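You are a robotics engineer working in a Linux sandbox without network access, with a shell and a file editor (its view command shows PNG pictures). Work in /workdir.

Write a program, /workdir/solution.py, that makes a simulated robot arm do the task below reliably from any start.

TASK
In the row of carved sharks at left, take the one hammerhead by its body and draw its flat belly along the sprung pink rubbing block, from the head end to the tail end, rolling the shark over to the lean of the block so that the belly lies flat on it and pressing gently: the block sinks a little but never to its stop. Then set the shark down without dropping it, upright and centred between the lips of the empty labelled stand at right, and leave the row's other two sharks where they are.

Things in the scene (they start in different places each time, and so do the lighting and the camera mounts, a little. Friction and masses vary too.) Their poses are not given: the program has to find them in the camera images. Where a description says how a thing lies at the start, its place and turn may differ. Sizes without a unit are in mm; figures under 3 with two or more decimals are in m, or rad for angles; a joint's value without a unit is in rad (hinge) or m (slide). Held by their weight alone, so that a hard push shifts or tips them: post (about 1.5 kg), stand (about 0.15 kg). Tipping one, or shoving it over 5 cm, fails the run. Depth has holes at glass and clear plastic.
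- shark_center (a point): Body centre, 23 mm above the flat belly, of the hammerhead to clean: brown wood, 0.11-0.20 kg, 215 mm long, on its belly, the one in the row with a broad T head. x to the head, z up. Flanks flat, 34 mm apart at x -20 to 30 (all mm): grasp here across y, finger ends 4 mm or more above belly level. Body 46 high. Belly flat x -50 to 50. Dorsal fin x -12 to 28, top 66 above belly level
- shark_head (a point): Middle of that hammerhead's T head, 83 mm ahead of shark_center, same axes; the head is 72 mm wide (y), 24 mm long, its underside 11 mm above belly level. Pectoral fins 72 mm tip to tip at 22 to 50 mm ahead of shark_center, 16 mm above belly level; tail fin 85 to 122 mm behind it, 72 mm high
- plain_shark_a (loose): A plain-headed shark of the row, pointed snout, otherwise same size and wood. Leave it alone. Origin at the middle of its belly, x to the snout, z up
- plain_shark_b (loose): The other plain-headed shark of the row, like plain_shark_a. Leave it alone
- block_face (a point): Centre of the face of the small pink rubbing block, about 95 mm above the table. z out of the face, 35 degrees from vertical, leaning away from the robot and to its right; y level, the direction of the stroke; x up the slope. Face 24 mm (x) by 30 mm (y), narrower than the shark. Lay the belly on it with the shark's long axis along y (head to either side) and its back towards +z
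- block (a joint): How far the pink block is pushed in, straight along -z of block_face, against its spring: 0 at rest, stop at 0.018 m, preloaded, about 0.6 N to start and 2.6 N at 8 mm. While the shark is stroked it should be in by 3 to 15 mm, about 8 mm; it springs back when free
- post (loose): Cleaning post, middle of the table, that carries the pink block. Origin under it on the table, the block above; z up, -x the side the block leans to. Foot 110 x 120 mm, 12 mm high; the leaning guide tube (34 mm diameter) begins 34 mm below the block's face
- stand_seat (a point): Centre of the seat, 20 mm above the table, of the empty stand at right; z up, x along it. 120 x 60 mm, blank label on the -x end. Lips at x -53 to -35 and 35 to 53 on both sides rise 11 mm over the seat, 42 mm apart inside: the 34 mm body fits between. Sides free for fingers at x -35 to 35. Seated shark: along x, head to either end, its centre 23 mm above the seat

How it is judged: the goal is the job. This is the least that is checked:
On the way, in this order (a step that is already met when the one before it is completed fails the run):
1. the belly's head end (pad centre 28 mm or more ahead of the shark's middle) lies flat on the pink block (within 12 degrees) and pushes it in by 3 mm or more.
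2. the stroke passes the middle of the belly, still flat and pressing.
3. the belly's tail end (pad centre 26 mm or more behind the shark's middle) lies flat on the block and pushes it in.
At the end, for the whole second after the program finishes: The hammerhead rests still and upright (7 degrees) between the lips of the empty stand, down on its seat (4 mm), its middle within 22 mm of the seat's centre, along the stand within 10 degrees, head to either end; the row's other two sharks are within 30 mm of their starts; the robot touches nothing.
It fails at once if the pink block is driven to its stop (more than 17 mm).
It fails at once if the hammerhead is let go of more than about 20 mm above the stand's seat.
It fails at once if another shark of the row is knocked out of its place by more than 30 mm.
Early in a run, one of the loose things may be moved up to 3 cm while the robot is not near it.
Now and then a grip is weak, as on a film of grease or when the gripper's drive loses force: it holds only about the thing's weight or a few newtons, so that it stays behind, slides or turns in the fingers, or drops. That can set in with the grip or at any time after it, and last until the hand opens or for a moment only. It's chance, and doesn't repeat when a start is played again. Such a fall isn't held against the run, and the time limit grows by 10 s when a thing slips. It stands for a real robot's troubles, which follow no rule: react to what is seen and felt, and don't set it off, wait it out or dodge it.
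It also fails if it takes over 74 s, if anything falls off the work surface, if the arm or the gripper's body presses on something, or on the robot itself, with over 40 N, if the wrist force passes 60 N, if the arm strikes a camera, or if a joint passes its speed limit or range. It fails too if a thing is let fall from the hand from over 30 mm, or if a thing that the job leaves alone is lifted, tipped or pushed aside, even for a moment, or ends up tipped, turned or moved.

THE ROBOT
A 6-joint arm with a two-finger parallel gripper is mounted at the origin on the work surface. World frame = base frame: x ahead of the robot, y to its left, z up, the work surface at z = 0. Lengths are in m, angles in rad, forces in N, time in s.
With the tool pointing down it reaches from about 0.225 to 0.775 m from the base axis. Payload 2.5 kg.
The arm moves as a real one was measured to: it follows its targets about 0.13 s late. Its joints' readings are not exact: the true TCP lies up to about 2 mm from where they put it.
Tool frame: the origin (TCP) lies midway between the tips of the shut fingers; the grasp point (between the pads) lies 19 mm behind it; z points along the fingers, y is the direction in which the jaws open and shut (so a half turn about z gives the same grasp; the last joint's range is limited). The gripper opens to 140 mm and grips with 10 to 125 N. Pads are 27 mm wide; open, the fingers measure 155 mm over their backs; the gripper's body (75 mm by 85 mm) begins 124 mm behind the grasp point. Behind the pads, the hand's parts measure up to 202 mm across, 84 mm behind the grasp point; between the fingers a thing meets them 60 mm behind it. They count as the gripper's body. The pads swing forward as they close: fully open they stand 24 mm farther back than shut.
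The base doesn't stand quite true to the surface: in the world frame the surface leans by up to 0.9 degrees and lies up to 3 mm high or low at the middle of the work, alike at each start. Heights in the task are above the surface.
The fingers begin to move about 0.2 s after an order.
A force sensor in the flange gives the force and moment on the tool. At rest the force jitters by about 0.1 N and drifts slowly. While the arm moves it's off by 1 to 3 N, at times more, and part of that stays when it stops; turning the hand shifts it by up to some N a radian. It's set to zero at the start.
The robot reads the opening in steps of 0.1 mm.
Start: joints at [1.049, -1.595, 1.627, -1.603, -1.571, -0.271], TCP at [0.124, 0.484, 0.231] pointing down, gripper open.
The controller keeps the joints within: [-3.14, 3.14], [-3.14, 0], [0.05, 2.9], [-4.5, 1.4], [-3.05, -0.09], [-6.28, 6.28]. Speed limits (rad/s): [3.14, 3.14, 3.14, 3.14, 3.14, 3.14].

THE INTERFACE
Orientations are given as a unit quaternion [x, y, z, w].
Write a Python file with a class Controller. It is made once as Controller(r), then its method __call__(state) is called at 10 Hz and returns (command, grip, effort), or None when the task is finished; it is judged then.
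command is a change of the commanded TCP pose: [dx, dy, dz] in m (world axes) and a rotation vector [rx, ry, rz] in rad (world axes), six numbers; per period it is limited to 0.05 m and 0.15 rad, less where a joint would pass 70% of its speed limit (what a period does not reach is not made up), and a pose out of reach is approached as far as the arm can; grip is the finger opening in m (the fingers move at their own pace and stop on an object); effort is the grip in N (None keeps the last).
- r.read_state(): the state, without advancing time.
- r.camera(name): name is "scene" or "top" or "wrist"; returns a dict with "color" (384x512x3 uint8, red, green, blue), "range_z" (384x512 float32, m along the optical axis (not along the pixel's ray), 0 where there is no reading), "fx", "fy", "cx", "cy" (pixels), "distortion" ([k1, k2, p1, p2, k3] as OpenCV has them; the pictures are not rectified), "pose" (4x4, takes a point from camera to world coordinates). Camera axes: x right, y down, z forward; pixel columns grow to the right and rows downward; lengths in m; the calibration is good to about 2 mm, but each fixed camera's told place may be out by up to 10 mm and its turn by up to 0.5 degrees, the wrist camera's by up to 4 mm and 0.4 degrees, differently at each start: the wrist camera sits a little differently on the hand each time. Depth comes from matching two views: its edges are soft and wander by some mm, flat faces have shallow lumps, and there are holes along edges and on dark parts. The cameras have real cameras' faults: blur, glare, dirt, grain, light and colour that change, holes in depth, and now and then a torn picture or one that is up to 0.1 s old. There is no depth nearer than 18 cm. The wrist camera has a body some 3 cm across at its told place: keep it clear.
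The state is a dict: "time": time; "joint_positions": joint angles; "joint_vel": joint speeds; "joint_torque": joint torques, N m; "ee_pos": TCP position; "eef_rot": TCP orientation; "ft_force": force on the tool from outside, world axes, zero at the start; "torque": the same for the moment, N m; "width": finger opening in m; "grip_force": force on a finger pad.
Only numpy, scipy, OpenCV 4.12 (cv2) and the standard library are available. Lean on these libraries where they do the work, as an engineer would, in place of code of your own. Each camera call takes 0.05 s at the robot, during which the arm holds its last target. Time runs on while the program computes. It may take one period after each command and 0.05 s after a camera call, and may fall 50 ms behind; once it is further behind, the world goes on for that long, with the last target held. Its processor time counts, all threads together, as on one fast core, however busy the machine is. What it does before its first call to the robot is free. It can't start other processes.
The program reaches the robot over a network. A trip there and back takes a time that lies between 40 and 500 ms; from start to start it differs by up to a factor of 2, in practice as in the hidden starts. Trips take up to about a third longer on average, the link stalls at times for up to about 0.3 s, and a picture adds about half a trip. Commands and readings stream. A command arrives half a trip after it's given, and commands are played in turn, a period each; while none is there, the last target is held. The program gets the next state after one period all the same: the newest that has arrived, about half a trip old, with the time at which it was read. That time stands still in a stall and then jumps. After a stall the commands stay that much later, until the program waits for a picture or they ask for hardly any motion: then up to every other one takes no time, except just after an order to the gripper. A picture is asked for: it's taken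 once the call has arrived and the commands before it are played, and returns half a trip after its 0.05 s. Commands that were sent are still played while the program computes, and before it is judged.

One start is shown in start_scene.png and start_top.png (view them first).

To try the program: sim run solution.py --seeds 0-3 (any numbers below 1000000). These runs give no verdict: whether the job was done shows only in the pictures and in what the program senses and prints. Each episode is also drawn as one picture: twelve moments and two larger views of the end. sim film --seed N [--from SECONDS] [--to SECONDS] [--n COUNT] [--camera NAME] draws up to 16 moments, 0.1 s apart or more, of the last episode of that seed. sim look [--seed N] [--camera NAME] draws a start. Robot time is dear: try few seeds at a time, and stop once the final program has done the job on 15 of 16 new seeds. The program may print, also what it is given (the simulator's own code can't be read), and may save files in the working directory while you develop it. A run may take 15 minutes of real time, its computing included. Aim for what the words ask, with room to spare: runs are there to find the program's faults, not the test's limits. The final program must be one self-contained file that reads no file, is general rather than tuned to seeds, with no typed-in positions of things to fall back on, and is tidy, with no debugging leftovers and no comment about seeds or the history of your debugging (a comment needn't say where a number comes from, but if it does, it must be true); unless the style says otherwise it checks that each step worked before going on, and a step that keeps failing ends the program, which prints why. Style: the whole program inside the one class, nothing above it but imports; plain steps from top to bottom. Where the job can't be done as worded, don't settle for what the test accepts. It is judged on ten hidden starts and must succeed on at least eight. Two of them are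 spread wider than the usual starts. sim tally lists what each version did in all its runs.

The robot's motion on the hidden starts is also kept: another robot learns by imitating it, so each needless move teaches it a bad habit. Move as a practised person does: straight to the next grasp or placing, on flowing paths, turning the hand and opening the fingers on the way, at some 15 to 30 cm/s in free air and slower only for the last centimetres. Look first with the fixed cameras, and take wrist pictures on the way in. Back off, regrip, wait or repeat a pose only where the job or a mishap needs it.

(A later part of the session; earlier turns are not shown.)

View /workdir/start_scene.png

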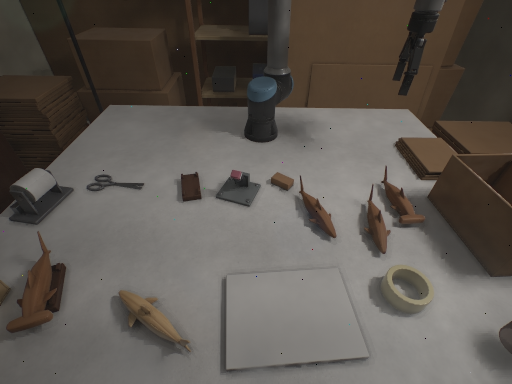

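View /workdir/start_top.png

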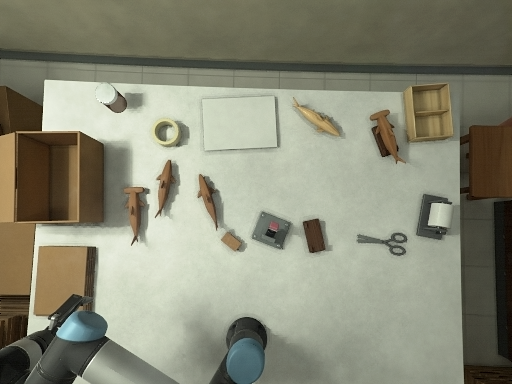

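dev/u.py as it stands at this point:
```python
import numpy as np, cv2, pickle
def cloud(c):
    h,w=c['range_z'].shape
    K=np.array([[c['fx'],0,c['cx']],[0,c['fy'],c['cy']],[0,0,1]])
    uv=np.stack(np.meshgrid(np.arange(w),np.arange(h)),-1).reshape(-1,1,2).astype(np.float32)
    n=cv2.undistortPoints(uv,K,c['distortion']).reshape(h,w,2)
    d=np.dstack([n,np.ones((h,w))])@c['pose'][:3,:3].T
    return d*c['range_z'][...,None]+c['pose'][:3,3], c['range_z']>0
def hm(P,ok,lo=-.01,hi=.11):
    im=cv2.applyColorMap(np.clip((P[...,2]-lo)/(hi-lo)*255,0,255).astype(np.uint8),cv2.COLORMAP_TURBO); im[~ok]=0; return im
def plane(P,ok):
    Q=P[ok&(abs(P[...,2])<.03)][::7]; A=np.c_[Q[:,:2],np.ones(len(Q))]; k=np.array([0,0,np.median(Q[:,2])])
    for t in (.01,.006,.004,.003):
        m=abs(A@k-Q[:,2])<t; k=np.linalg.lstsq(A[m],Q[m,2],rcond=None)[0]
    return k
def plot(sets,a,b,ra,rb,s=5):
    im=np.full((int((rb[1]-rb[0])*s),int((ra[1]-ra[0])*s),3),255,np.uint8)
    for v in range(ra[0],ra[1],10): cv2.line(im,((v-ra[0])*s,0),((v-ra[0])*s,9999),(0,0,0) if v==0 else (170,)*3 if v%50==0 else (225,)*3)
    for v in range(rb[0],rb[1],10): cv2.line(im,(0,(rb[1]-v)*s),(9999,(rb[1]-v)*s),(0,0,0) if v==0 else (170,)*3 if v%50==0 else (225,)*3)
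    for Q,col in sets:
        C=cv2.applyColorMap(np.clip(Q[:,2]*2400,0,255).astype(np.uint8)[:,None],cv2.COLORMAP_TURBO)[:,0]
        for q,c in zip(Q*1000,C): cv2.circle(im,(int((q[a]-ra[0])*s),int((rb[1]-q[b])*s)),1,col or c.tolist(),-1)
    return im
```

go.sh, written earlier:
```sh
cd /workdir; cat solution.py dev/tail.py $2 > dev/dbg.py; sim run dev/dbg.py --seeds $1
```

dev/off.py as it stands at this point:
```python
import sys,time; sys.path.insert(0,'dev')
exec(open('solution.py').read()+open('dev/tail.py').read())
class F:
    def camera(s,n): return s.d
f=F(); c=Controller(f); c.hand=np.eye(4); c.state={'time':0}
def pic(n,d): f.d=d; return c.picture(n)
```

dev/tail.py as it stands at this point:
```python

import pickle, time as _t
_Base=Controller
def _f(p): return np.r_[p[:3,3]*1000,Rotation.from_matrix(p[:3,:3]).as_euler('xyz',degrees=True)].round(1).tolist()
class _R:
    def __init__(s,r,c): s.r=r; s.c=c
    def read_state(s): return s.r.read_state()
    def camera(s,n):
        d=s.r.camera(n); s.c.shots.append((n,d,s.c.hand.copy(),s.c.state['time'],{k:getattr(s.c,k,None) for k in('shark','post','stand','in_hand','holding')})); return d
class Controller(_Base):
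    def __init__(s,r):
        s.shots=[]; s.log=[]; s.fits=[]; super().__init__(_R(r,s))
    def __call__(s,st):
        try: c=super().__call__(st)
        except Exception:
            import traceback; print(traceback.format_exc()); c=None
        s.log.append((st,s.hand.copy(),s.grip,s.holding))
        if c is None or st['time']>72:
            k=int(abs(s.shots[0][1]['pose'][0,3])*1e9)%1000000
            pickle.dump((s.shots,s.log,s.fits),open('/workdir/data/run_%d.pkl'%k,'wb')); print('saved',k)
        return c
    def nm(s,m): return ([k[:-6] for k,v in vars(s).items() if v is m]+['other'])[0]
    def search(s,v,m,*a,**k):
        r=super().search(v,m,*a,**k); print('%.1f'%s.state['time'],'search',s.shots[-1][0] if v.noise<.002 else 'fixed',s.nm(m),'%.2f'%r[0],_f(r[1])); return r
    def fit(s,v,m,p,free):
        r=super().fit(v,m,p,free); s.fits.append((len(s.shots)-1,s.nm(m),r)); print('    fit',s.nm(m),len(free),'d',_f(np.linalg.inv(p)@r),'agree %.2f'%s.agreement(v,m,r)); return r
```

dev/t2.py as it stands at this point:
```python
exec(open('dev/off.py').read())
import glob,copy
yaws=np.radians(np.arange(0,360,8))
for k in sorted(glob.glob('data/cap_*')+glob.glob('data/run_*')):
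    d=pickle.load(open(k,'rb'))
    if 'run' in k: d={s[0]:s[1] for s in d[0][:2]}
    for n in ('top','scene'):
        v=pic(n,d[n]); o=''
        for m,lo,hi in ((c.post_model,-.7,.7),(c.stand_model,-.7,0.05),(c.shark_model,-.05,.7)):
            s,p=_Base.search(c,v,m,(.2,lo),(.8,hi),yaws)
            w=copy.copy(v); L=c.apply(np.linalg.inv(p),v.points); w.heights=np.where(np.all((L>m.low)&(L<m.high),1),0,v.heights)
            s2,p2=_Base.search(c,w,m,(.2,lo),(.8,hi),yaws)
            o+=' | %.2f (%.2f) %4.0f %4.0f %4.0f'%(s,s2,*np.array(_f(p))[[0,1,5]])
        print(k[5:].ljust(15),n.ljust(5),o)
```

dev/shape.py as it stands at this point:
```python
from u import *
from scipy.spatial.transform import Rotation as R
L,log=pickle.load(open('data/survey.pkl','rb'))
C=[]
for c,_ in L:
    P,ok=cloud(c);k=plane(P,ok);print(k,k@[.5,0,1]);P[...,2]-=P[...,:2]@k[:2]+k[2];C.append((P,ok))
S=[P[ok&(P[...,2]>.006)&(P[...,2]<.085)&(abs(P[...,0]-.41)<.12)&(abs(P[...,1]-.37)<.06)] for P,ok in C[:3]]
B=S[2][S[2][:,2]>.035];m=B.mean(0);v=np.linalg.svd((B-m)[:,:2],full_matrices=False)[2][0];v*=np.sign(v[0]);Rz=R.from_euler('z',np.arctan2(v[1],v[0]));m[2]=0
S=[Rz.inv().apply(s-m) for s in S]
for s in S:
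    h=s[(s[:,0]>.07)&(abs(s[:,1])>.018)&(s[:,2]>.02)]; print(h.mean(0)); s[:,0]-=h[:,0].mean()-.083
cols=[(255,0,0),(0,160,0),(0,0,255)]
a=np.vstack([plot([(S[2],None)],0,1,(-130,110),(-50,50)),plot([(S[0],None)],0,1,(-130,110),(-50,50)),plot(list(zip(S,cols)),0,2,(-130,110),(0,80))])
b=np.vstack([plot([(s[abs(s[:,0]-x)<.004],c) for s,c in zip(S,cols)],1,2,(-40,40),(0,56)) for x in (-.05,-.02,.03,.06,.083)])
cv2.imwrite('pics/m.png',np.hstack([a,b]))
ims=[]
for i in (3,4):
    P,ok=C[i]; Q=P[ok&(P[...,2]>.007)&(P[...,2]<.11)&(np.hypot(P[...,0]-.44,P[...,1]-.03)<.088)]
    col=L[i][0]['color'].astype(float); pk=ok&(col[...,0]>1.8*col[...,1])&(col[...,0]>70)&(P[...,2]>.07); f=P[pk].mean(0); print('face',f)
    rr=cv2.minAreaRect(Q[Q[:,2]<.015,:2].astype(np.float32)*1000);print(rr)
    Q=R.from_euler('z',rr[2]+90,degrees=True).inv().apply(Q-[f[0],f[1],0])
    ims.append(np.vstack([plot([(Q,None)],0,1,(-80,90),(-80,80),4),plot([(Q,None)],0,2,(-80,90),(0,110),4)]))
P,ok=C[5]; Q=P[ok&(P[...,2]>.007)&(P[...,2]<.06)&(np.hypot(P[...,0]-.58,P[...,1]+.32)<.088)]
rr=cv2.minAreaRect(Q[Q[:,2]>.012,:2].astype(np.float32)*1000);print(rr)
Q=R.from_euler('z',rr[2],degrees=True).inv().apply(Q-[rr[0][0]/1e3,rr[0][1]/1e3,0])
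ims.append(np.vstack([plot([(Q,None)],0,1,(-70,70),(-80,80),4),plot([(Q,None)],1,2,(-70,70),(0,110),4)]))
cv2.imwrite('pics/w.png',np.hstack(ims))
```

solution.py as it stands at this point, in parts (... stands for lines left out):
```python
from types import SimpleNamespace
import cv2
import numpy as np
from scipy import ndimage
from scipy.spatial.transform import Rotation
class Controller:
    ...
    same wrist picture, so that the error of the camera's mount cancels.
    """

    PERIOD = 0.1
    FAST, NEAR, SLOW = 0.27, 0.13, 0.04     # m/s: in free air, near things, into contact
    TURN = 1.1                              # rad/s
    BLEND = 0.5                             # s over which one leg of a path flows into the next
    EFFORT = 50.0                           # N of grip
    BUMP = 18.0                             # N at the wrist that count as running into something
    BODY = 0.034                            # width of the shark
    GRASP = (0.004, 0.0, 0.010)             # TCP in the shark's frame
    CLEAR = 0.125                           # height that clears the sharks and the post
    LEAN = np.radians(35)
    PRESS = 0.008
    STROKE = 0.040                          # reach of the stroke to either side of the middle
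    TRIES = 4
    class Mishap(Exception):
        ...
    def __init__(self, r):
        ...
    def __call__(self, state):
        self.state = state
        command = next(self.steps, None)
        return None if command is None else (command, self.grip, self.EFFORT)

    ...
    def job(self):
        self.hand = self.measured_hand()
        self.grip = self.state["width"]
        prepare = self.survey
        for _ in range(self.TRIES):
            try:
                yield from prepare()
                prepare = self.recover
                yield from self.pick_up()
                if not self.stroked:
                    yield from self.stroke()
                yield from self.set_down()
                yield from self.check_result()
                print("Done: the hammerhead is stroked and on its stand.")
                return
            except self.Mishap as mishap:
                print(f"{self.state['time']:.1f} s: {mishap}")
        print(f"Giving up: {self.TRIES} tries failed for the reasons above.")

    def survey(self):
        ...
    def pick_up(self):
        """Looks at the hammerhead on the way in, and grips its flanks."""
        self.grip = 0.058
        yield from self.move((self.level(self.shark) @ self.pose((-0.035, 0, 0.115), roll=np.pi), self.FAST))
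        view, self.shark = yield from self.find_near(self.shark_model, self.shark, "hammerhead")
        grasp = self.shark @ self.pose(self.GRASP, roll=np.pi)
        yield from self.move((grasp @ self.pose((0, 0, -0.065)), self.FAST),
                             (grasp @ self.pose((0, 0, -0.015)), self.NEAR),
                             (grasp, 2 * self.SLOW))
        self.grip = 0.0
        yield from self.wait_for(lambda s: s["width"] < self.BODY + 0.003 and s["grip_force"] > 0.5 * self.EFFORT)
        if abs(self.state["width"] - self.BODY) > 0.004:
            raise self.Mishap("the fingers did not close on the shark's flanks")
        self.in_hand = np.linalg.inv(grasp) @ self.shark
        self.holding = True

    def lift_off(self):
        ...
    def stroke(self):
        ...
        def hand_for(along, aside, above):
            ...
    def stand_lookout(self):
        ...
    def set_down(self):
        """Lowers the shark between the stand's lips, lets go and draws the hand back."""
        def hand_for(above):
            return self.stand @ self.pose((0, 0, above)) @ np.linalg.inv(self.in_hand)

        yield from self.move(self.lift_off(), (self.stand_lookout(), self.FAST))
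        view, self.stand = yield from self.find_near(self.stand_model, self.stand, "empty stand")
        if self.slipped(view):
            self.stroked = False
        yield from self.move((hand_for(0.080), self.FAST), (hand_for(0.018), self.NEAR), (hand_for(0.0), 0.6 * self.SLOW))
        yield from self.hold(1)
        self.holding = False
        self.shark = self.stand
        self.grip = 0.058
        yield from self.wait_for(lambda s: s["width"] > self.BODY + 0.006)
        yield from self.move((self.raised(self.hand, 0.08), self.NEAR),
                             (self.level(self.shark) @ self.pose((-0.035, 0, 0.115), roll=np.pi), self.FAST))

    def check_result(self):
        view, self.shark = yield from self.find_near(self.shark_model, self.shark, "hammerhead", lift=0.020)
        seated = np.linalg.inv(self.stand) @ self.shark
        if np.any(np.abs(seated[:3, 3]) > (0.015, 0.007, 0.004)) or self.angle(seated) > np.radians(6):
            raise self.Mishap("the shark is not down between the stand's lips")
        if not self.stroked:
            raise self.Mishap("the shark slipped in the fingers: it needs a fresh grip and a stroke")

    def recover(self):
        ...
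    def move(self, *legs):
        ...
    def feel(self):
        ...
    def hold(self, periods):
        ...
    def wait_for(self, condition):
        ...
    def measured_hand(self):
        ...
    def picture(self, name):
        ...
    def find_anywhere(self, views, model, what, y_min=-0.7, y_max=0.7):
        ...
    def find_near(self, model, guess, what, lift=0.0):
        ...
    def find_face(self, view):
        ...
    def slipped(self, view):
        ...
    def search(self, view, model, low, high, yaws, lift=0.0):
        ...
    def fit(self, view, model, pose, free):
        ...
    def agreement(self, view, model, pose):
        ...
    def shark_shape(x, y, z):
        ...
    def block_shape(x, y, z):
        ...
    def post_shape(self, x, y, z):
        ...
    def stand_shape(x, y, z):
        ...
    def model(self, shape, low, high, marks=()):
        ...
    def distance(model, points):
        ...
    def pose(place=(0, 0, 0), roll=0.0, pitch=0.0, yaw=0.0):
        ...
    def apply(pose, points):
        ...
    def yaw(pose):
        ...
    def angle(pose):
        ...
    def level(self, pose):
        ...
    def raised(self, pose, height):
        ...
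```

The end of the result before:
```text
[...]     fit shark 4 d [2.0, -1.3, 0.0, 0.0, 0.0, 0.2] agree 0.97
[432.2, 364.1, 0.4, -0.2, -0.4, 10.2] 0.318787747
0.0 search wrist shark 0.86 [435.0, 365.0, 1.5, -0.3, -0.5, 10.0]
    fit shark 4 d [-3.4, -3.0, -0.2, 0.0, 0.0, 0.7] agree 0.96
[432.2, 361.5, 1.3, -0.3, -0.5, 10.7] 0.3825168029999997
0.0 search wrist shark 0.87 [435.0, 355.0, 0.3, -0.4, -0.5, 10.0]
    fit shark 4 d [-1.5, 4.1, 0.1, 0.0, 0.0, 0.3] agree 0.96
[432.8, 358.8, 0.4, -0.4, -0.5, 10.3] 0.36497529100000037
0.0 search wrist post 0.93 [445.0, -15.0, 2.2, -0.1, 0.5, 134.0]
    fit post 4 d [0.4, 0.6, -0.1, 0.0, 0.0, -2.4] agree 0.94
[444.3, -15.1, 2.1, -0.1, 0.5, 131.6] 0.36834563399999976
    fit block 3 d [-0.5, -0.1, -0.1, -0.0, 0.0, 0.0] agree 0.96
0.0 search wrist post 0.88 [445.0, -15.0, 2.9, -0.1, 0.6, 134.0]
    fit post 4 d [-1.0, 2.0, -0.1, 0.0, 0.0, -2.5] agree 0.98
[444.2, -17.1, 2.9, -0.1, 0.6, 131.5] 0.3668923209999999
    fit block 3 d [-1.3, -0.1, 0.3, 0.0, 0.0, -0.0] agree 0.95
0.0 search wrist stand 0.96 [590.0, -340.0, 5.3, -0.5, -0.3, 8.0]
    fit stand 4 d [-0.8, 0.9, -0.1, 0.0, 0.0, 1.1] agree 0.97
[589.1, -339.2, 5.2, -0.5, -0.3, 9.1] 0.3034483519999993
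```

```bash
cd /workdir; sh dev/go.sh 1-2
```

```text
seed 1: stopped at 15.24 s: the force at the wrist passed 60 N (15.24 s, 0.53 s of it while the program computed)
  peaks (forces smoothed over 0.04 s; joint_speed as a share of its limit): {'wrist_N': 60.4, 'joint_speed': 0.42}
  printed:
    0.1 search fixed post 0.92 [450.0, 20.0, 0.6, -0.2, 0.0, 136.0]
    0.1 search fixed post 0.85 [455.0, 5.0, -4.4, -0.3, 0.3, 128.0]
    0.1 search fixed stand 0.90 [585.0, -330.0, 0.2, 0.1, -0.2, 8.0]
    0.1 search fixed stand 0.90 [595.0, -340.0, -3.1, -0.1, -0.4, 8.0]
    0.1 search fixed shark 0.72 [430.0, 370.0, 1.5, 0.1, -0.2, 16.0]
    0.1 search fixed shark 0.67 [430.0, 355.0, -4.8, -0.1, -0.4, 16.0]
    2.7 search wrist shark 0.93 [435.0, 365.0, 0.4, -0.2, -0.4, 10.0]
        fit shark 4 d [-3.4, -0.7, -0.1, 0.0, 0.0, 0.2] agree 0.97
    7.2 search wrist post 0.90 [445.0, -15.0, 2.9, -0.1, 0.6, 136.0]
        fit post 4 d [-0.3, 2.0, -0.1, 0.0, 0.0, -4.2] agree 0.98
        fit shark 4 d [0.3, 2.1, 0.4, 0.0, 1.1, -0.0] agree 0.98
        fit shark 3 d [0.9, 2.2, -0.6, 0.0, 0.0, -0.0] agree 0.98
        fit block 3 d [-1.5, -0.4, 0.3, 0.0, 0.0, 0.0] agree 0.95
    13.5 search wrist stand 0.83 [585.0, -340.0, 5.3, -0.5, -0.3, 8.0]
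        fit stand 4 d [4.4, 0.1, -0.2, 0.0, 0.0, 0.4] agree 0.96
        fit shark 4 d [-0.6, 0.4, 0.9, -0.0, 1.1, -0.0] agree 0.97
        fit shark 3 d [-0.1, 0.5, -0.1, 0.0, 0.0, 0.0] agree 0.98
    15.2 s: the hand ran into something
seed 2: stopped at 16.57 s: the force at the wrist passed 60 N (16.57 s, 0.51 s of it while the program computed)
  peaks (forces smoothed over 0.04 s; joint_speed as a share of its limit): {'wrist_N': 64.1, 'joint_speed': 0.46}
  printed:
    0.0 search fixed post 0.91 [580.0, -165.0, 7.2, 0.0, 0.6, 160.0]
    0.0 search fixed post 0.86 [565.0, -155.0, -3.1, -0.3, 0.3, 160.0]
    0.0 search fixed stand 0.90 [465.0, -400.0, 6.9, 0.2, 0.6, 176.0]
    0.0 search fixed stand 0.87 [450.0, -390.0, -4.6, 0.2, -0.3, -8.0]
    0.0 search fixed shark 0.73 [540.0, 220.0, 5.5, -0.1, -0.6, -8.0]
    0.0 search fixed shark 0.77 [515.0, 225.0, -2.2, 0.2, -0.3, -8.0]
    3.2 search wrist shark 0.87 [535.0, 245.0, -0.6, -0.3, -0.6, -8.0]
        fit shark 4 d [-2.5, 0.2, 0.2, 0.0, 0.0, -1.3] agree 0.98
    8.2 search wrist post 0.93 [570.0, -165.0, 0.5, 0.4, 0.9, 166.0]
        fit post 4 d [-2.1, 1.0, -0.0, -0.0, 0.0, -0.7] agree 0.98
        fit shark 4 d [0.4, -1.2, 0.2, -0.0, 0.9, 0.0] agree 0.98
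        fit shark 3 d [1.0, -1.2, -0.6, 0.0, 0.0, 0.0] agree 0.98
        fit block 3 d [-1.4, -0.4, 0.6, -0.0, 0.0, -0.0] agree 0.94
    14.7 search wrist stand 0.85 [450.0, -400.0, 2.7, -0.7, -0.5, -4.0]
        fit stand 4 d [2.2, 0.1, -0.2, 0.0, 0.0, -1.1] agree 0.96
        fit shark 4 d [-0.7, 0.5, 1.0, 0.0, 1.1, 0.0] agree 0.97
        fit shark 3 d [-0.0, 0.5, 0.0, -0.0, 0.0, -0.0] agree 0.97
seed 1 drawn, picture: /workdir/pics/film_15_1.png
seed 2 drawn, picture: /workdir/pics/film_15_2.png
2 run
```

```bash
cd /workdir; python3 - <<'E'
s=open('solution.py').read()
s=s.replace("self.pose((0, 0, above)) @ np.linalg.inv","self.pose((0, 0, self.SEAT + above)) @ np.linalg.inv")
s=s.replace("    PRESS =","    SEAT = 0.020\n    PRESS =").replace("lift=0.020","lift=self.SEAT")
s=s.replace("np.linalg.inv(self.stand) @ self.shark","np.linalg.inv(self.stand @ self.pose((0, 0, self.SEAT))) @ self.shark")
s=s.replace("self.shark = self.stand\n","self.shark = self.hand @ self.in_hand\n")
s=s.replace("self.grip, self.EFFORT)","self.grip, self.effort)").replace('''        self.grip = self.state["width"]''','''        self.grip, self.effort = self.state["width"], self.EFFORT''')
s=s.replace("self.grip = 0.0\n","self.grip, self.effort = 0.0, self.EFFORT\n")
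s=s.replace("""        yield from self.move((hand_for(0.080), self.FAST), (hand_for(0.018), self.NEAR), (hand_for(0.0), 0.6 * self.SLOW))
""","""        seated = hand_for(0.0)
        for command in self.move((hand_for(0.080), self.FAST), (hand_for(0.018), self.NEAR), (seated, 0.6 * self.SLOW)):
            if self.hand[2, 3] < seated[2, 3] + 0.008:
                self.effort = self.EASED
            yield command
""")
s=s.replace("EFFORT = 50.0                           # N of grip","EFFORT, EASED = 50.0, 12.0              # N of grip: to carry, and to yield at touch-down")
open('solution.py','w').write(s)
s=open('dev/tail.py').read()
s=s.replace("'holding')})); return d","'holding')})); s.c.put(0,s.c.shots[-1]); return d")
a=s.index("        s.log.append");b=s.index("    def nm")
s=s[:a]+'''        if s.shots: s.put(1,(st,s.hand.copy(),s.grip,s.holding))
        return c
    fh=None; quiet=False
    def put(s,i,x):
        if s.quiet: return
        if s.fh is None:
            k=int(abs(s.shots[0][1]['pose'][0,3])*1e9)%1000000; s.fh=open('/workdir/data/run_%d.pkl'%k,'wb'); print('file',k)
        pickle.dump((i,x),s.fh); s.fh.flush()
'''+s[b:]
s=s.replace("s.fits.append((","s.put(2,(")
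open('dev/tail.py','w').write(s)
E
cat >> dev/off.py <<'E'
c.quiet=True
def load(k):
    o=[[],[],[]]; h=open(k if '/' in str(k) else f'data/run_{k}.pkl','rb')
    while 1:
        try: i,x=pickle.load(h)
        except Exception: return o
        o[i].append(x)
E
sed -i "s/    d=pickle.load(open(k,'rb'))/    d=load(k) if 'run' in k else pickle.load(open(k,'rb'))/" dev/t2.py
cat > dev/lg.py <<'E'
exec(open('dev/off.py').read())
import u
S,L,Fi=load(sys.argv[1]); a,b=map(float,sys.argv[2:4])
for st,h,g,ho in L:
    if a<=st['time']<=b:
        R=Rotation.from_quat(st['eef_rot']).inv()
        print('%.2f'%st['time'],(st['ee_pos']*1000).round(1),'Ft',R.apply(st['ft_force']).round(1),'Mt',R.apply(st['torque']).round(3),'w %.1f g %.1f'%(st['width']*1000,st['grip_force']),g)
I=[]
for i,(n,d,h,t,_) in enumerate(S):
    if i<2: continue
    im=(255*(d['color'][...,::-1]/255.)**.6).astype(np.uint8).copy(); de=u.hm(*u.cloud(d),0,.22)
    for m,p in {m:p for j,m,p in Fi if j==i and m!='other'}.items():
        P=c.apply(np.linalg.inv(d['pose'])@p,getattr(c,m+'_model').skin); K=np.array([[d['fx'],0,d['cx']],[0,d['fy'],d['cy']],[0,0,1]])
        q=np.rint(cv2.projectPoints(P,np.zeros(3),np.zeros(3),K,d['distortion'])[0][:,0]).astype(int); q=q[np.all((q>=0)&(q<(512,384)),1)]
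        M=np.zeros((384,512),np.uint8); M[q[:,1],q[:,0]]=1; M=cv2.morphologyEx(M,cv2.MORPH_CLOSE,np.ones((5,5)))
        cv2.drawContours(im,cv2.findContours(M,0,1)[0],-1,(0,255,0))
    cv2.putText(im,'%d %.1f'%(i,t),(5,20),0,.6,(0,255,255)); I.append(np.vstack([im,de]))
while len(I)%4: I.append(I[0]*0)
cv2.imwrite('pics/m.png',np.vstack([np.hstack(I[i:i+4]) for i in range(0,min(len(I),12),4)]))
E
sh dev/go.sh 1 | grep -v 'search fixed'; python3 dev/lg.py 44210 3.5 20
```

View /workdir/pics/m.png

```text
seed 1: ran (19.42 s, 0.59 s of it while the program computed)
  peaks (forces smoothed over 0.04 s; joint_speed as a share of its limit): {'wrist_N': 7.15, 'joint_speed': 0.42}
  printed:
    file 44210
    2.7 search wrist shark 0.93 [435.0, 365.0, 0.4, -0.2, -0.4, 10.0]
        fit shark 4 d [-3.3, -0.8, 0.1, 0.0, 0.0, 0.6] agree 0.97
    7.2 search wrist post 0.87 [445.0, -15.0, 2.9, -0.1, 0.6, 136.0]
        fit post 4 d [-0.4, 2.0, -0.1, 0.0, 0.0, -4.2] agree 0.98
        fit shark 4 d [0.3, 2.4, 0.2, -0.0, 1.0, 0.0] agree 0.99
        fit shark 3 d [0.7, 2.5, -0.7, -0.0, 0.0, 0.0] agree 0.99
        fit block 3 d [-1.3, -0.3, 0.3, 0.0, 0.0, 0.0] agree 0.94
    13.5 search wrist stand 0.86 [585.0, -340.0, 5.3, -0.5, -0.3, 8.0]
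        fit stand 4 d [4.2, 0.1, -0.2, 0.0, 0.0, 0.5] agree 0.95
        fit shark 4 d [-1.1, 0.2, 0.9, 0.0, 1.1, 0.0] agree 0.97
        fit shark 3 d [-0.6, 0.2, -0.1, 0.0, 0.0, 0.0] agree 0.97
    17.8 search wrist shark 0.92 [589.0, -339.2, 25.2, -0.5, -0.3, 8.5]
        fit shark 4 d [-0.5, -0.5, 0.0, 0.0, 0.0, 0.3] agree 0.97
    Done: the hammerhead is stroked and on its stand.
seed 1 drawn, picture: /workdir/pics/film_16_1.png
1 run
3.53 [417.6 362.7  89.8] Ft [-5.4 -1.3 -0.1] Mt [-0.002 -0.027  0.007] w 58.0 g 0.0 0.058
3.63 [424.9 363.5  76.5] Ft [-3.1 -0.4  0.9] Mt [ 0.001 -0.005  0.014] w 58.0 g 0.0 0.058
3.73 [430.8 364.   62.4] Ft [-2.9 -0.9  0.4] Mt [-0.011  0.019  0.008] w 58.0 g 0.0 0.058
3.83 [434.  364.3  50.4] Ft [-3.  -0.4  0.8] Mt [-0.001  0.024  0.008] w 58.0 g 0.0 0.058
3.92 [435.2 364.4  38.4] Ft [-4.1 -0.6  0.9] Mt [0.01  0.002 0.01 ] w 58.0 g 0.0 0.058
4.03 [435.5 364.4  28.4] Ft [-5.  -1.   0.6] Mt [ 0.007 -0.031  0.011] w 58.0 g 0.0 0.058
4.13 [435.6 364.4  20.2] Ft [-3.4 -0.6  0.3] Mt [ 0.009 -0.027  0.013] w 58.0 g 0.0 0.058
4.23 [435.7 364.4  15.1] Ft [-3.5  0.1  0.4] Mt [ 0.005 -0.026  0.007] w 58.0 g 0.0 0.0
4.33 [435.6 364.3  12.3] Ft [-3.8 -0.8  0.1] Mt [ 0.005 -0.03   0.003] w 58.0 g 0.0 0.0
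4.43 [435.7 364.3  10.9] Ft [-4.  -0.6  0. ] Mt [ 0.002 -0.037  0.014] w 58.0 g 0.0 0.0
4.53 [435.7 364.3  10.5] Ft [-3.6 -0.7  0.1] Mt [ 0.002 -0.03   0.013] w 58.0 g 0.0 0.0
4.62 [435.7 364.4  10.5] Ft [-3.9 -0.5  0.2] Mt [ 0.005 -0.027  0.007] w 41.9 g 0.0 0.0
4.73 [436.  364.5  10.7] Ft [-4.  -0.7 -3.2] Mt [-0.001 -0.143  0.007] w 32.5 g 49.9 0.0
4.83 [435.9 364.5  10.7] Ft [-4.  -0.9 -3.6] Mt [-0.014 -0.137  0.009] w 32.5 g 49.9 0.0
4.92 [435.8 364.4  10.8] Ft [-3.9 -0.9  2. ] Mt [ 0.007 -0.045  0.012] w 32.5 g 49.4 0.0
5.03 [435.5 364.2  12.7] Ft [-3.8 -0.4  2.3] Mt [ 0.004 -0.058  0.009] w 32.5 g 49.4 0.0
5.12 [435.5 364.2  19.1] Ft [-3.2 -0.3  1.9] Mt [ 0.009 -0.06  -0.004] w 32.5 g 49.4 0.0
5.23 [435.5 364.3  31.7] Ft [-3.  -2.1  3. ] Mt [ 0.004 -0.063  0.005] w 32.5 g 49.4 0.0
5.33 [435.6 364.2  48.5] Ft [-4.6 -0.7  2.6] Mt [ 0.039 -0.054  0.008] w 32.5 g 49.4 0.0
5.42 [435.7 362.8  67.3] Ft [-3.8 -1.1  3.1] Mt [ 0.14  -0.037  0.01 ] w 32.5 g 49.4 0.0
5.53 [435.4 357.7  88.3] Ft [-2.6 -1.5  0.2] Mt [ 0.15  -0.016  0.009] w 32.5 g 49.4 0.0
5.63 [434.6 346.6 107.9] Ft [-2.3 -2.6  0.9] Mt [ 0.101 -0.007  0.011] w 32.5 g 49.4 0.0
5.73 [433.4 330.9 121.6] Ft [-3.4 -3.4  1.1] Mt [0.052 0.015 0.002] w 32.5 g 49.4 0.0
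5.83 [432.  310.2 131.2] Ft [-2.7 -1.5  1. ] Mt [-0.055  0.034  0.008] w 32.5 g 49.4 0.0
5.93 [430.2 285.4 137.2] Ft [-2.8 -0.6  2.2] Mt [-0.27   0.032  0.008] w 32.5 g 49.4 0.0
6.03 [428.4 261.4 141.5] Ft [-2.6  0.1  1.8] Mt [-0.412  0.047  0.01 ] w 32.5 g 49.4 0.0
6.13 [426.3 232.7 146.3] Ft [-1.5 -0.4  2.7] Mt [-0.529  0.032  0.013] w 32.5 g 49.4 0.0
6.22 [424.5 208.4 150.2] Ft [-2.  -1.6  2.2] Mt [-0.635  0.04   0.018] w 32.5 g 49.4 0.0
6.33 [422.4 179.7 155. ] Ft [-2.7  0.6  3.8] Mt [-0.756  0.05   0.022] w 32.5 g 49.4 0.0
6.43 [420.4 153.2 159.3] Ft [-0.5 -0.   2.1] Mt [-0.859  0.035  0.021] w 32.5 g 49.4 0.0
6.53 [418.6 128.9 163.3] Ft [-1.8  1.6  2.2] Mt [-0.952  0.024  0.024] w 32.5 g 49.4 0.0
6.63 [416.5 100.3 168.1] Ft [-1.6  1.7  2.3] Mt [-1.084 -0.     0.023] w 32.5 g 49.4 0.0
6.72 [414.7  76.6 172.1] Ft [-3.3  2.4  1.2] Mt [-1.236 -0.054  0.038] w 32.5 g 49.4 0.0
6.83 [413.   53.6 175.9] Ft [-2.2  2.4  4. ] Mt [-1.35  -0.113  0.023] w 32.5 g 49.4 0.0
6.93 [411.3  33.8 179.2] Ft [-2.7  1.5  3.1] Mt [-1.416 -0.123  0.039] w 32.5 g 49.4 0.0
7.03 [410.3  21.7 181.2] Ft [-2.3  2.5  2.4] Mt [-1.461 -0.152  0.041] w 32.5 g 49.4 0.0
7.13 [409.6  12.8 182.7] Ft [-1.8  1.4  2.3] Mt [-1.495 -0.149  0.045] w 32.5 g 49.4 0.0
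7.23 [409.3   9.4 183.3] Ft [-1.9  2.9  2.8] Mt [-1.447 -0.108  0.05 ] w 32.5 g 49.4 0.0
7.70 [409.1   8.4 183.6] Ft [-1.6  2.2  2.7] Mt [-1.408 -0.066  0.038] w 32.5 g 49.4 0.0
7.80 [409.1   8.3 183.5] Ft [-1.7  1.3  2.4] Mt [-1.384 -0.05   0.047] w 32.5 g 49.4 0.0
7.89 [409.4   7.5 182.8] Ft [-1.3  1.9  2.8] Mt [-1.353 -0.041  0.044] w 32.5 g 49.4 0.0
8.00 [410.2   5.1 180.5] Ft [-1.   1.1  2.3] Mt [-1.349 -0.034  0.048] w 32.5 g 49.4 0.0
8.10 [411.6   1.  176.7] Ft [-1.5  0.9  2.5] Mt [-1.339 -0.032  0.041] w 32.5 g 49.4 0.0
8.20 [413.5  -4.8 171.3] Ft [-0.2  1.4  3.7] Mt [-1.336 -0.029  0.037] w 32.5 g 49.4 0.0
8.30 [416.  -12.3 164.2] Ft [-1.3  0.4  2.5] Mt [-1.355 -0.039  0.049] w 32.5 g 49.4 0.0
8.40 [418.8 -21.  156.1] Ft [-0.8  2.   2.2] Mt [-1.384 -0.059  0.034] w 32.5 g 49.4 0.0
8.49 [421.5 -29.3 148.3] Ft [-0.8  2.7  3.1] Mt [-1.417 -0.064  0.043] w 32.5 g 49.4 0.0
8.59 [424.2 -37.7 140.1] Ft [-1.3  1.9  3.4] Mt [-1.452 -0.081  0.044] w 32.5 g 49.4 0.0
8.70 [426.2 -44.9 132.1] Ft [-1.9  2.7  3.1] Mt [-1.449 -0.095  0.048] w 32.5 g 49.4 0.0
8.79 [427.2 -49.1 126.2] Ft [-1.3  2.5  2.9] Mt [-1.453 -0.099  0.04 ] w 32.5 g 49.4 0.0
8.90 [427.5 -51.9 120.4] Ft [-2.3  2.5  2.9] Mt [-1.459 -0.09   0.043] w 32.5 g 49.4 0.0
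9.00 [426.9 -52.3 116.1] Ft [-1.9  2.6  2.8] Mt [-1.431 -0.081  0.035] w 32.5 g 49.4 0.0
9.10 [425.6 -51.2 112.5] Ft [-2.1  2.5  2.5] Mt [-1.396 -0.071  0.057] w 32.5 g 49.4 0.0
9.19 [424.3 -49.8 109.4] Ft [-1.5  2.   1.9] Mt [-1.392 -0.057  0.044] w 32.5 g 49.4 0.0
9.29 [423.  -48.1 106.2] Ft [-1.   1.3  3.3] Mt [-1.392 -0.072  0.04 ] w 32.5 g 49.4 0.0
9.40 [422.1 -46.2 103.2] Ft [-2.1  2.2  2.5] Mt [-1.385 -0.114  0.046] w 32.5 g 49.5 0.0
9.50 [422.2 -44.2 101.1] Ft [-2.1  2.4  1.3] Mt [-1.403 -0.127  0.045] w 32.5 g 49.6 0.0
9.59 [422.9 -42.2  99.6] Ft [-2.1  1.6  0.6] Mt [-1.399 -0.151  0.049] w 32.5 g 49.6 0.0
9.70 [424.8 -39.7  98.6] Ft [-2.1  2.   0. ] Mt [-1.398 -0.175  0.039] w 32.5 g 49.6 0.0
9.79 [427.  -37.4  98.2] Ft [-3.2  1.9 -0.2] Mt [-1.401 -0.175  0.047] w 32.5 g 49.6 0.0
9.90 [430.1 -34.5  98.1] Ft [-2.9  2.1  0.8] Mt [-1.395 -0.192  0.035] w 32.5 g 49.6 0.0
10.00 [433.1 -31.9  98.1] Ft [-2.1  2.5  0.7] Mt [-1.396 -0.188  0.054] w 32.5 g 49.6 0.0
10.10 [436.  -29.2  98.1] Ft [-2.   2.5  0.3] Mt [-1.394 -0.194  0.043] w 32.5 g 49.6 0.0
10.20 [439.  -26.5  98.1] Ft [-1.9  2.1 -0.4] Mt [-1.393 -0.209  0.052] w 32.5 g 49.7 0.0
10.30 [442.  -23.9  98.1] Ft [-2.1  2.9 -0.1] Mt [-1.391 -0.217  0.059] w 32.5 g 49.7 0.0
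10.39 [444.7 -21.4  98.1] Ft [-2.5  2.3  0.4] Mt [-1.392 -0.224  0.045] w 32.5 g 49.6 0.0
10.50 [448.  -18.6  98.1] Ft [-1.9  2.3  0.2] Mt [-1.397 -0.222  0.039] w 32.5 g 49.6 0.0
10.60 [450.9 -15.9  98.2] Ft [-1.7  2.9  0.3] Mt [-1.386 -0.242  0.047] w 32.5 g 49.6 0.0
10.70 [453.9 -13.2  98.2] Ft [-2.6  2.1  0.1] Mt [-1.395 -0.249  0.053] w 32.5 g 49.6 0.0
10.79 [456.7 -10.8  98.2] Ft [-2.2  1.8  0.3] Mt [-1.386 -0.251  0.042] w 32.5 g 49.6 0.0
10.90 [459.9  -7.9  98.2] Ft [-2.   1.9 -0.1] Mt [-1.388 -0.268  0.041] w 32.5 g 49.6 0.0
10.99 [462.6  -5.5  98.2] Ft [-2.2  2.5  0.1] Mt [-1.387 -0.272  0.051] w 32.5 g 49.6 0.0
11.10 [465.8  -2.6  98.2] Ft [-2.6  1.9  0.4] Mt [-1.384 -0.293  0.05 ] w 32.5 g 49.6 0.0
11.20 [4.688e+02 1.000e-01 9.820e+01] Ft [-2.6  1.9  0.1] Mt [-1.386 -0.285  0.047] w 32.5 g 49.6 0.0
11.30 [471.7   2.6  98.3] Ft [-2.5  2.1  0.9] Mt [-1.4   -0.287  0.058] w 32.5 g 49.6 0.0
11.39 [474.3   4.4  98.8] Ft [-1.8  2.8  0.7] Mt [-1.381 -0.263  0.053] w 32.5 g 49.6 0.0
11.50 [476.9   5.8 100. ] Ft [-2.3  2.5  1.1] Mt [-1.39  -0.232  0.048] w 32.5 g 49.6 0.0
11.59 [479.    6.2 101.6] Ft [-2.4  2.1  2.1] Mt [-1.417 -0.174  0.051] w 32.5 g 49.6 0.0
11.70 [481.1   5.7 105.3] Ft [-2.3  2.6  4. ] Mt [-1.402 -0.044  0.048] w 32.5 g 49.5 0.0
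11.80 [483.    4.2 110.9] Ft [-1.6  2.3  3.5] Mt [-1.408 -0.06   0.043] w 32.5 g 49.5 0.0
11.90 [485.    2.1 118.4] Ft [-1.4  1.3  2.8] Mt [-1.399 -0.05   0.044] w 32.5 g 49.5 0.0
12.00 [487.4  -1.3 127.2] Ft [-1.3  3.6  3. ] Mt [-1.344 -0.006  0.049] w 32.5 g 49.5 0.0
12.10 [490.7  -7.9 135.7] Ft [0.3 2.7 4.4] Mt [-1.295  0.003  0.043] w 32.5 g 49.5 0.0
12.19 [494.5 -17.7 142.3] Ft [-1.3 -0.2  2.8] Mt [-1.229  0.027  0.036] w 32.5 g 49.5 0.0
12.29 [499.6 -32.6 147.1] Ft [-1.   1.3  2. ] Mt [-1.166  0.049  0.035] w 32.5 g 49.4 0.0
12.40 [506.2 -53.7 149.4] Ft [-1.6  1.2  1. ] Mt [-1.08   0.055  0.035] w 32.5 g 49.4 0.0
12.49 [512.5 -75.2 149. ] Ft [-3.  -0.2  1.9] Mt [-1.018  0.023  0.028] w 32.5 g 49.4 0.0
12.59 [ 519.9 -100.4  147.7] Ft [-0.7 -0.   2.6] Mt [-0.932  0.03   0.02 ] w 32.5 g 49.4 0.0
12.69 [ 527.3 -126.1  146. ] Ft [-3.3 -0.4  1.4] Mt [-0.806  0.029  0.023] w 32.5 g 49.4 0.0
12.79 [ 534.8 -152.   144.3] Ft [-3.6  0.7  1.3] Mt [-0.676  0.03   0.024] w 32.5 g 49.4 0.0
12.89 [ 542.3 -177.9  142.5] Ft [-1.9  0.5  1.8] Mt [-0.542  0.021  0.019] w 32.5 g 49.4 0.0
13.00 [ 550.1 -205.4  140.7] Ft [-3.9  1.2  0.3] Mt [-0.438  0.008  0.022] w 32.5 g 49.4 0.0
13.10 [ 556.6 -227.8  139.2] Ft [-4.  -1.2  1.6] Mt [-0.344 -0.015  0.008] w 32.5 g 49.4 0.0
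13.19 [ 561.4 -244.7  138.2] Ft [-4.  -0.7  1.2] Mt [-0.27  -0.024  0.005] w 32.5 g 49.4 0.0
13.30 [ 565.5 -259.2  137.2] Ft [-3.  -1.1  1.2] Mt [-0.18  -0.039  0.003] w 32.5 g 49.4 0.0
13.40 [ 567.9 -267.6  136.7] Ft [-3.8  0.3  1.5] Mt [-0.144 -0.044  0.018] w 32.5 g 49.4 0.0
13.50 [ 568.9 -271.3  136.5] Ft [-4.  -0.8  1.2] Mt [-0.075 -0.037 -0.001] w 32.5 g 49.4 0.0
13.94 [ 569.4 -272.6  136.5] Ft [-3.5 -0.9  1.9] Mt [-0.016 -0.048  0.004] w 32.5 g 49.4 0.0
14.04 [ 569.5 -273.   136.4] Ft [-3.6 -1.   1.1] Mt [ 0.045 -0.061  0.001] w 32.5 g 49.4 0.0
14.14 [ 570.3 -275.3  135.7] Ft [-4.  -1.7  1. ] Mt [ 0.105 -0.067  0.012] w 32.5 g 49.4 0.0
14.23 [ 572.3 -280.7  134.1] Ft [-4.2 -1.5  0. ] Mt [ 0.122 -0.083  0.002] w 32.5 g 49.4 0.0
14.34 [ 576.  -291.7  130.6] Ft [-4.5 -1.1  0.2] Mt [ 0.04  -0.063  0.011] w 32.5 g 49.4 0.0
14.43 [ 579.9 -303.   125.8] Ft [-3.9 -1.5  1.5] Mt [ 0.009 -0.052  0.003] w 32.5 g 49.4 0.0
14.53 [ 584.3 -315.8  118.2] Ft [-3.9 -1.3  1.4] Mt [-0.048 -0.041 -0.003] w 32.5 g 49.4 0.0
14.64 [ 588.5 -328.3  107.7] Ft [-3.6 -0.5  0.1] Mt [-0.116 -0.021  0.003] w 32.5 g 49.4 0.0
14.73 [ 590.9 -335.6   97.5] Ft [-4.3 -0.   0.9] Mt [-0.134 -0.023  0.017] w 32.5 g 49.4 0.0
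14.83 [ 592.2 -339.5   85.6] Ft [-3.4 -0.4  1.3] Mt [-0.075 -0.037 -0.001] w 32.5 g 49.4 0.0
14.93 [ 592.7 -340.6   74.4] Ft [-4.2 -0.4  1.6] Mt [-0.017 -0.042  0.007] w 32.5 g 49.4 0.0
15.03 [ 592.8 -340.9   64.9] Ft [-3.7  0.3  1.5] Mt [ 0.    -0.043  0.013] w 32.5 g 49.4 0.0
15.14 [ 592.9 -340.9   56.8] Ft [-3.8 -0.   1.2] Mt [-0.002 -0.038  0.012] w 32.5 g 49.4 0.0
15.23 [ 592.9 -341.    51.8] Ft [-4.1 -0.9  2.1] Mt [ 0.001 -0.05   0.007] w 32.5 g 49.4 0.0
15.34 [ 592.9 -341.    47.9] Ft [-3.6 -0.2  2.1] Mt [ 0.002 -0.047  0.01 ] w 32.5 g 49.4 0.0
15.44 [ 593.  -341.    45.2] Ft [-3.4 -0.2  0.6] Mt [-0.007 -0.039  0.007] w 32.5 g 49.4 0.0
15.54 [ 593.  -341.1   42.8] Ft [-3.8 -0.5  1.5] Mt [-0.003 -0.046  0.011] w 32.5 g 49.4 0.0
15.64 [ 593.  -341.1   40.6] Ft [-4.3 -0.3  1.8] Mt [ 0.007 -0.054  0.014] w 32.5 g 49.4 0.0
15.73 [ 593.  -341.1   38.9] Ft [-3.8 -1.1  1.8] Mt [-0.001 -0.039 -0.   ] w 32.5 g 49.4 0.0
15.84 [ 593.  -341.1   37.4] Ft [-4.1 -0.4  1.7] Mt [ 0.    -0.048  0.006] w 32.5 g 49.4 0.0
15.93 [ 593.  -341.1   36.6] Ft [-4.3 -0.9  1.3] Mt [ 0.009 -0.048  0.014] w 32.5 g 49.4 0.0
16.04 [ 593.  -341.1   36.1] Ft [-4.5 -0.7  1.6] Mt [-0.004 -0.048  0.005] w 32.5 g 49.4 0.058
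16.13 [ 593.  -341.1   35.9] Ft [-4.5 -0.7  1.3] Mt [-0.001 -0.048  0.019] w 32.5 g 49.4 0.058
16.24 [ 593.1 -341.1   35.9] Ft [-4.6 -0.6  0.9] Mt [ 0.007 -0.052  0.012] w 32.5 g 49.4 0.058
16.33 [ 593.1 -341.1   35.9] Ft [-4.2 -0.6  1.1] Mt [-0.002 -0.049  0.011] w 32.5 g 49.4 0.058
16.43 [ 593.1 -341.2   36. ] Ft [-4.3 -0.5 -0.6] Mt [-0.005 -0.029  0.012] w 48.6 g 0.0 0.058
16.54 [ 593.2 -341.2   36.1] Ft [-4.5 -0.4 -0.6] Mt [ 0.001 -0.03   0.006] w 58.0 g 0.0 0.058
16.63 [ 593.1 -341.2   36.2] Ft [-4.1 -0.5  0.1] Mt [ 0.006 -0.032  0.022] w 58.0 g 0.0 0.058
16.73 [ 593.1 -341.2   37.2] Ft [-4.1 -0.6 -0.1] Mt [ 0.    -0.026  0.021] w 58.0 g 0.0 0.058
16.84 [ 593.1 -341.1   40.7] Ft [-3.5 -0.7  1. ] Mt [ 0.002 -0.039  0.004] w 58.0 g 0.0 0.058
16.94 [ 593.  -341.2   46.4] Ft [-3.5 -0.5 -0.3] Mt [ 0.005 -0.021  0.001] w 58.0 g 0.0 0.058
17.03 [ 592.4 -341.2   54.1] Ft [-2.8 -0.4  0.5] Mt [0.002 0.015 0.015] w 58.0 g 0.0 0.058
17.13 [ 589.9 -341.4   66.2] Ft [-3.7 -1.5  0.6] Mt [-0.001  0.028  0.007] w 58.0 g 0.0 0.058
17.24 [ 584.4 -341.9   83.1] Ft [-3.3  0.2  1.5] Mt [-0.005  0.001  0.012] w 58.0 g 0.0 0.058
17.33 [ 578.3 -342.5   98.1] Ft [-4.1  0.3  1.6] Mt [ 0.002 -0.021  0.012] w 58.0 g 0.0 0.058
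17.44 [ 570.4 -343.2  114.1] Ft [-3.8 -0.5 -0.4] Mt [-0.006 -0.032  0.003] w 58.0 g 0.0 0.058
17.54 [ 563.5 -343.8  126.1] Ft [-3.7 -1.6 -0.6] Mt [-0.01  -0.065  0.011] w 58.0 g 0.0 0.058
17.64 [ 558.3 -344.2  134.5] Ft [-4.5 -0.7 -0.1] Mt [-0.002 -0.08   0.004] w 58.0 g 0.0 0.058
17.74 [ 555.5 -344.4  138.8] Ft [-3.7 -1.7 -0.2] Mt [-0.01  -0.06   0.008] w 58.0 g 0.0 0.058
17.83 [ 554.7 -344.4  139.9] Ft [-3.6 -1.3 -0.2] Mt [-0.014 -0.028  0.005] w 58.0 g 0.0 0.058
```

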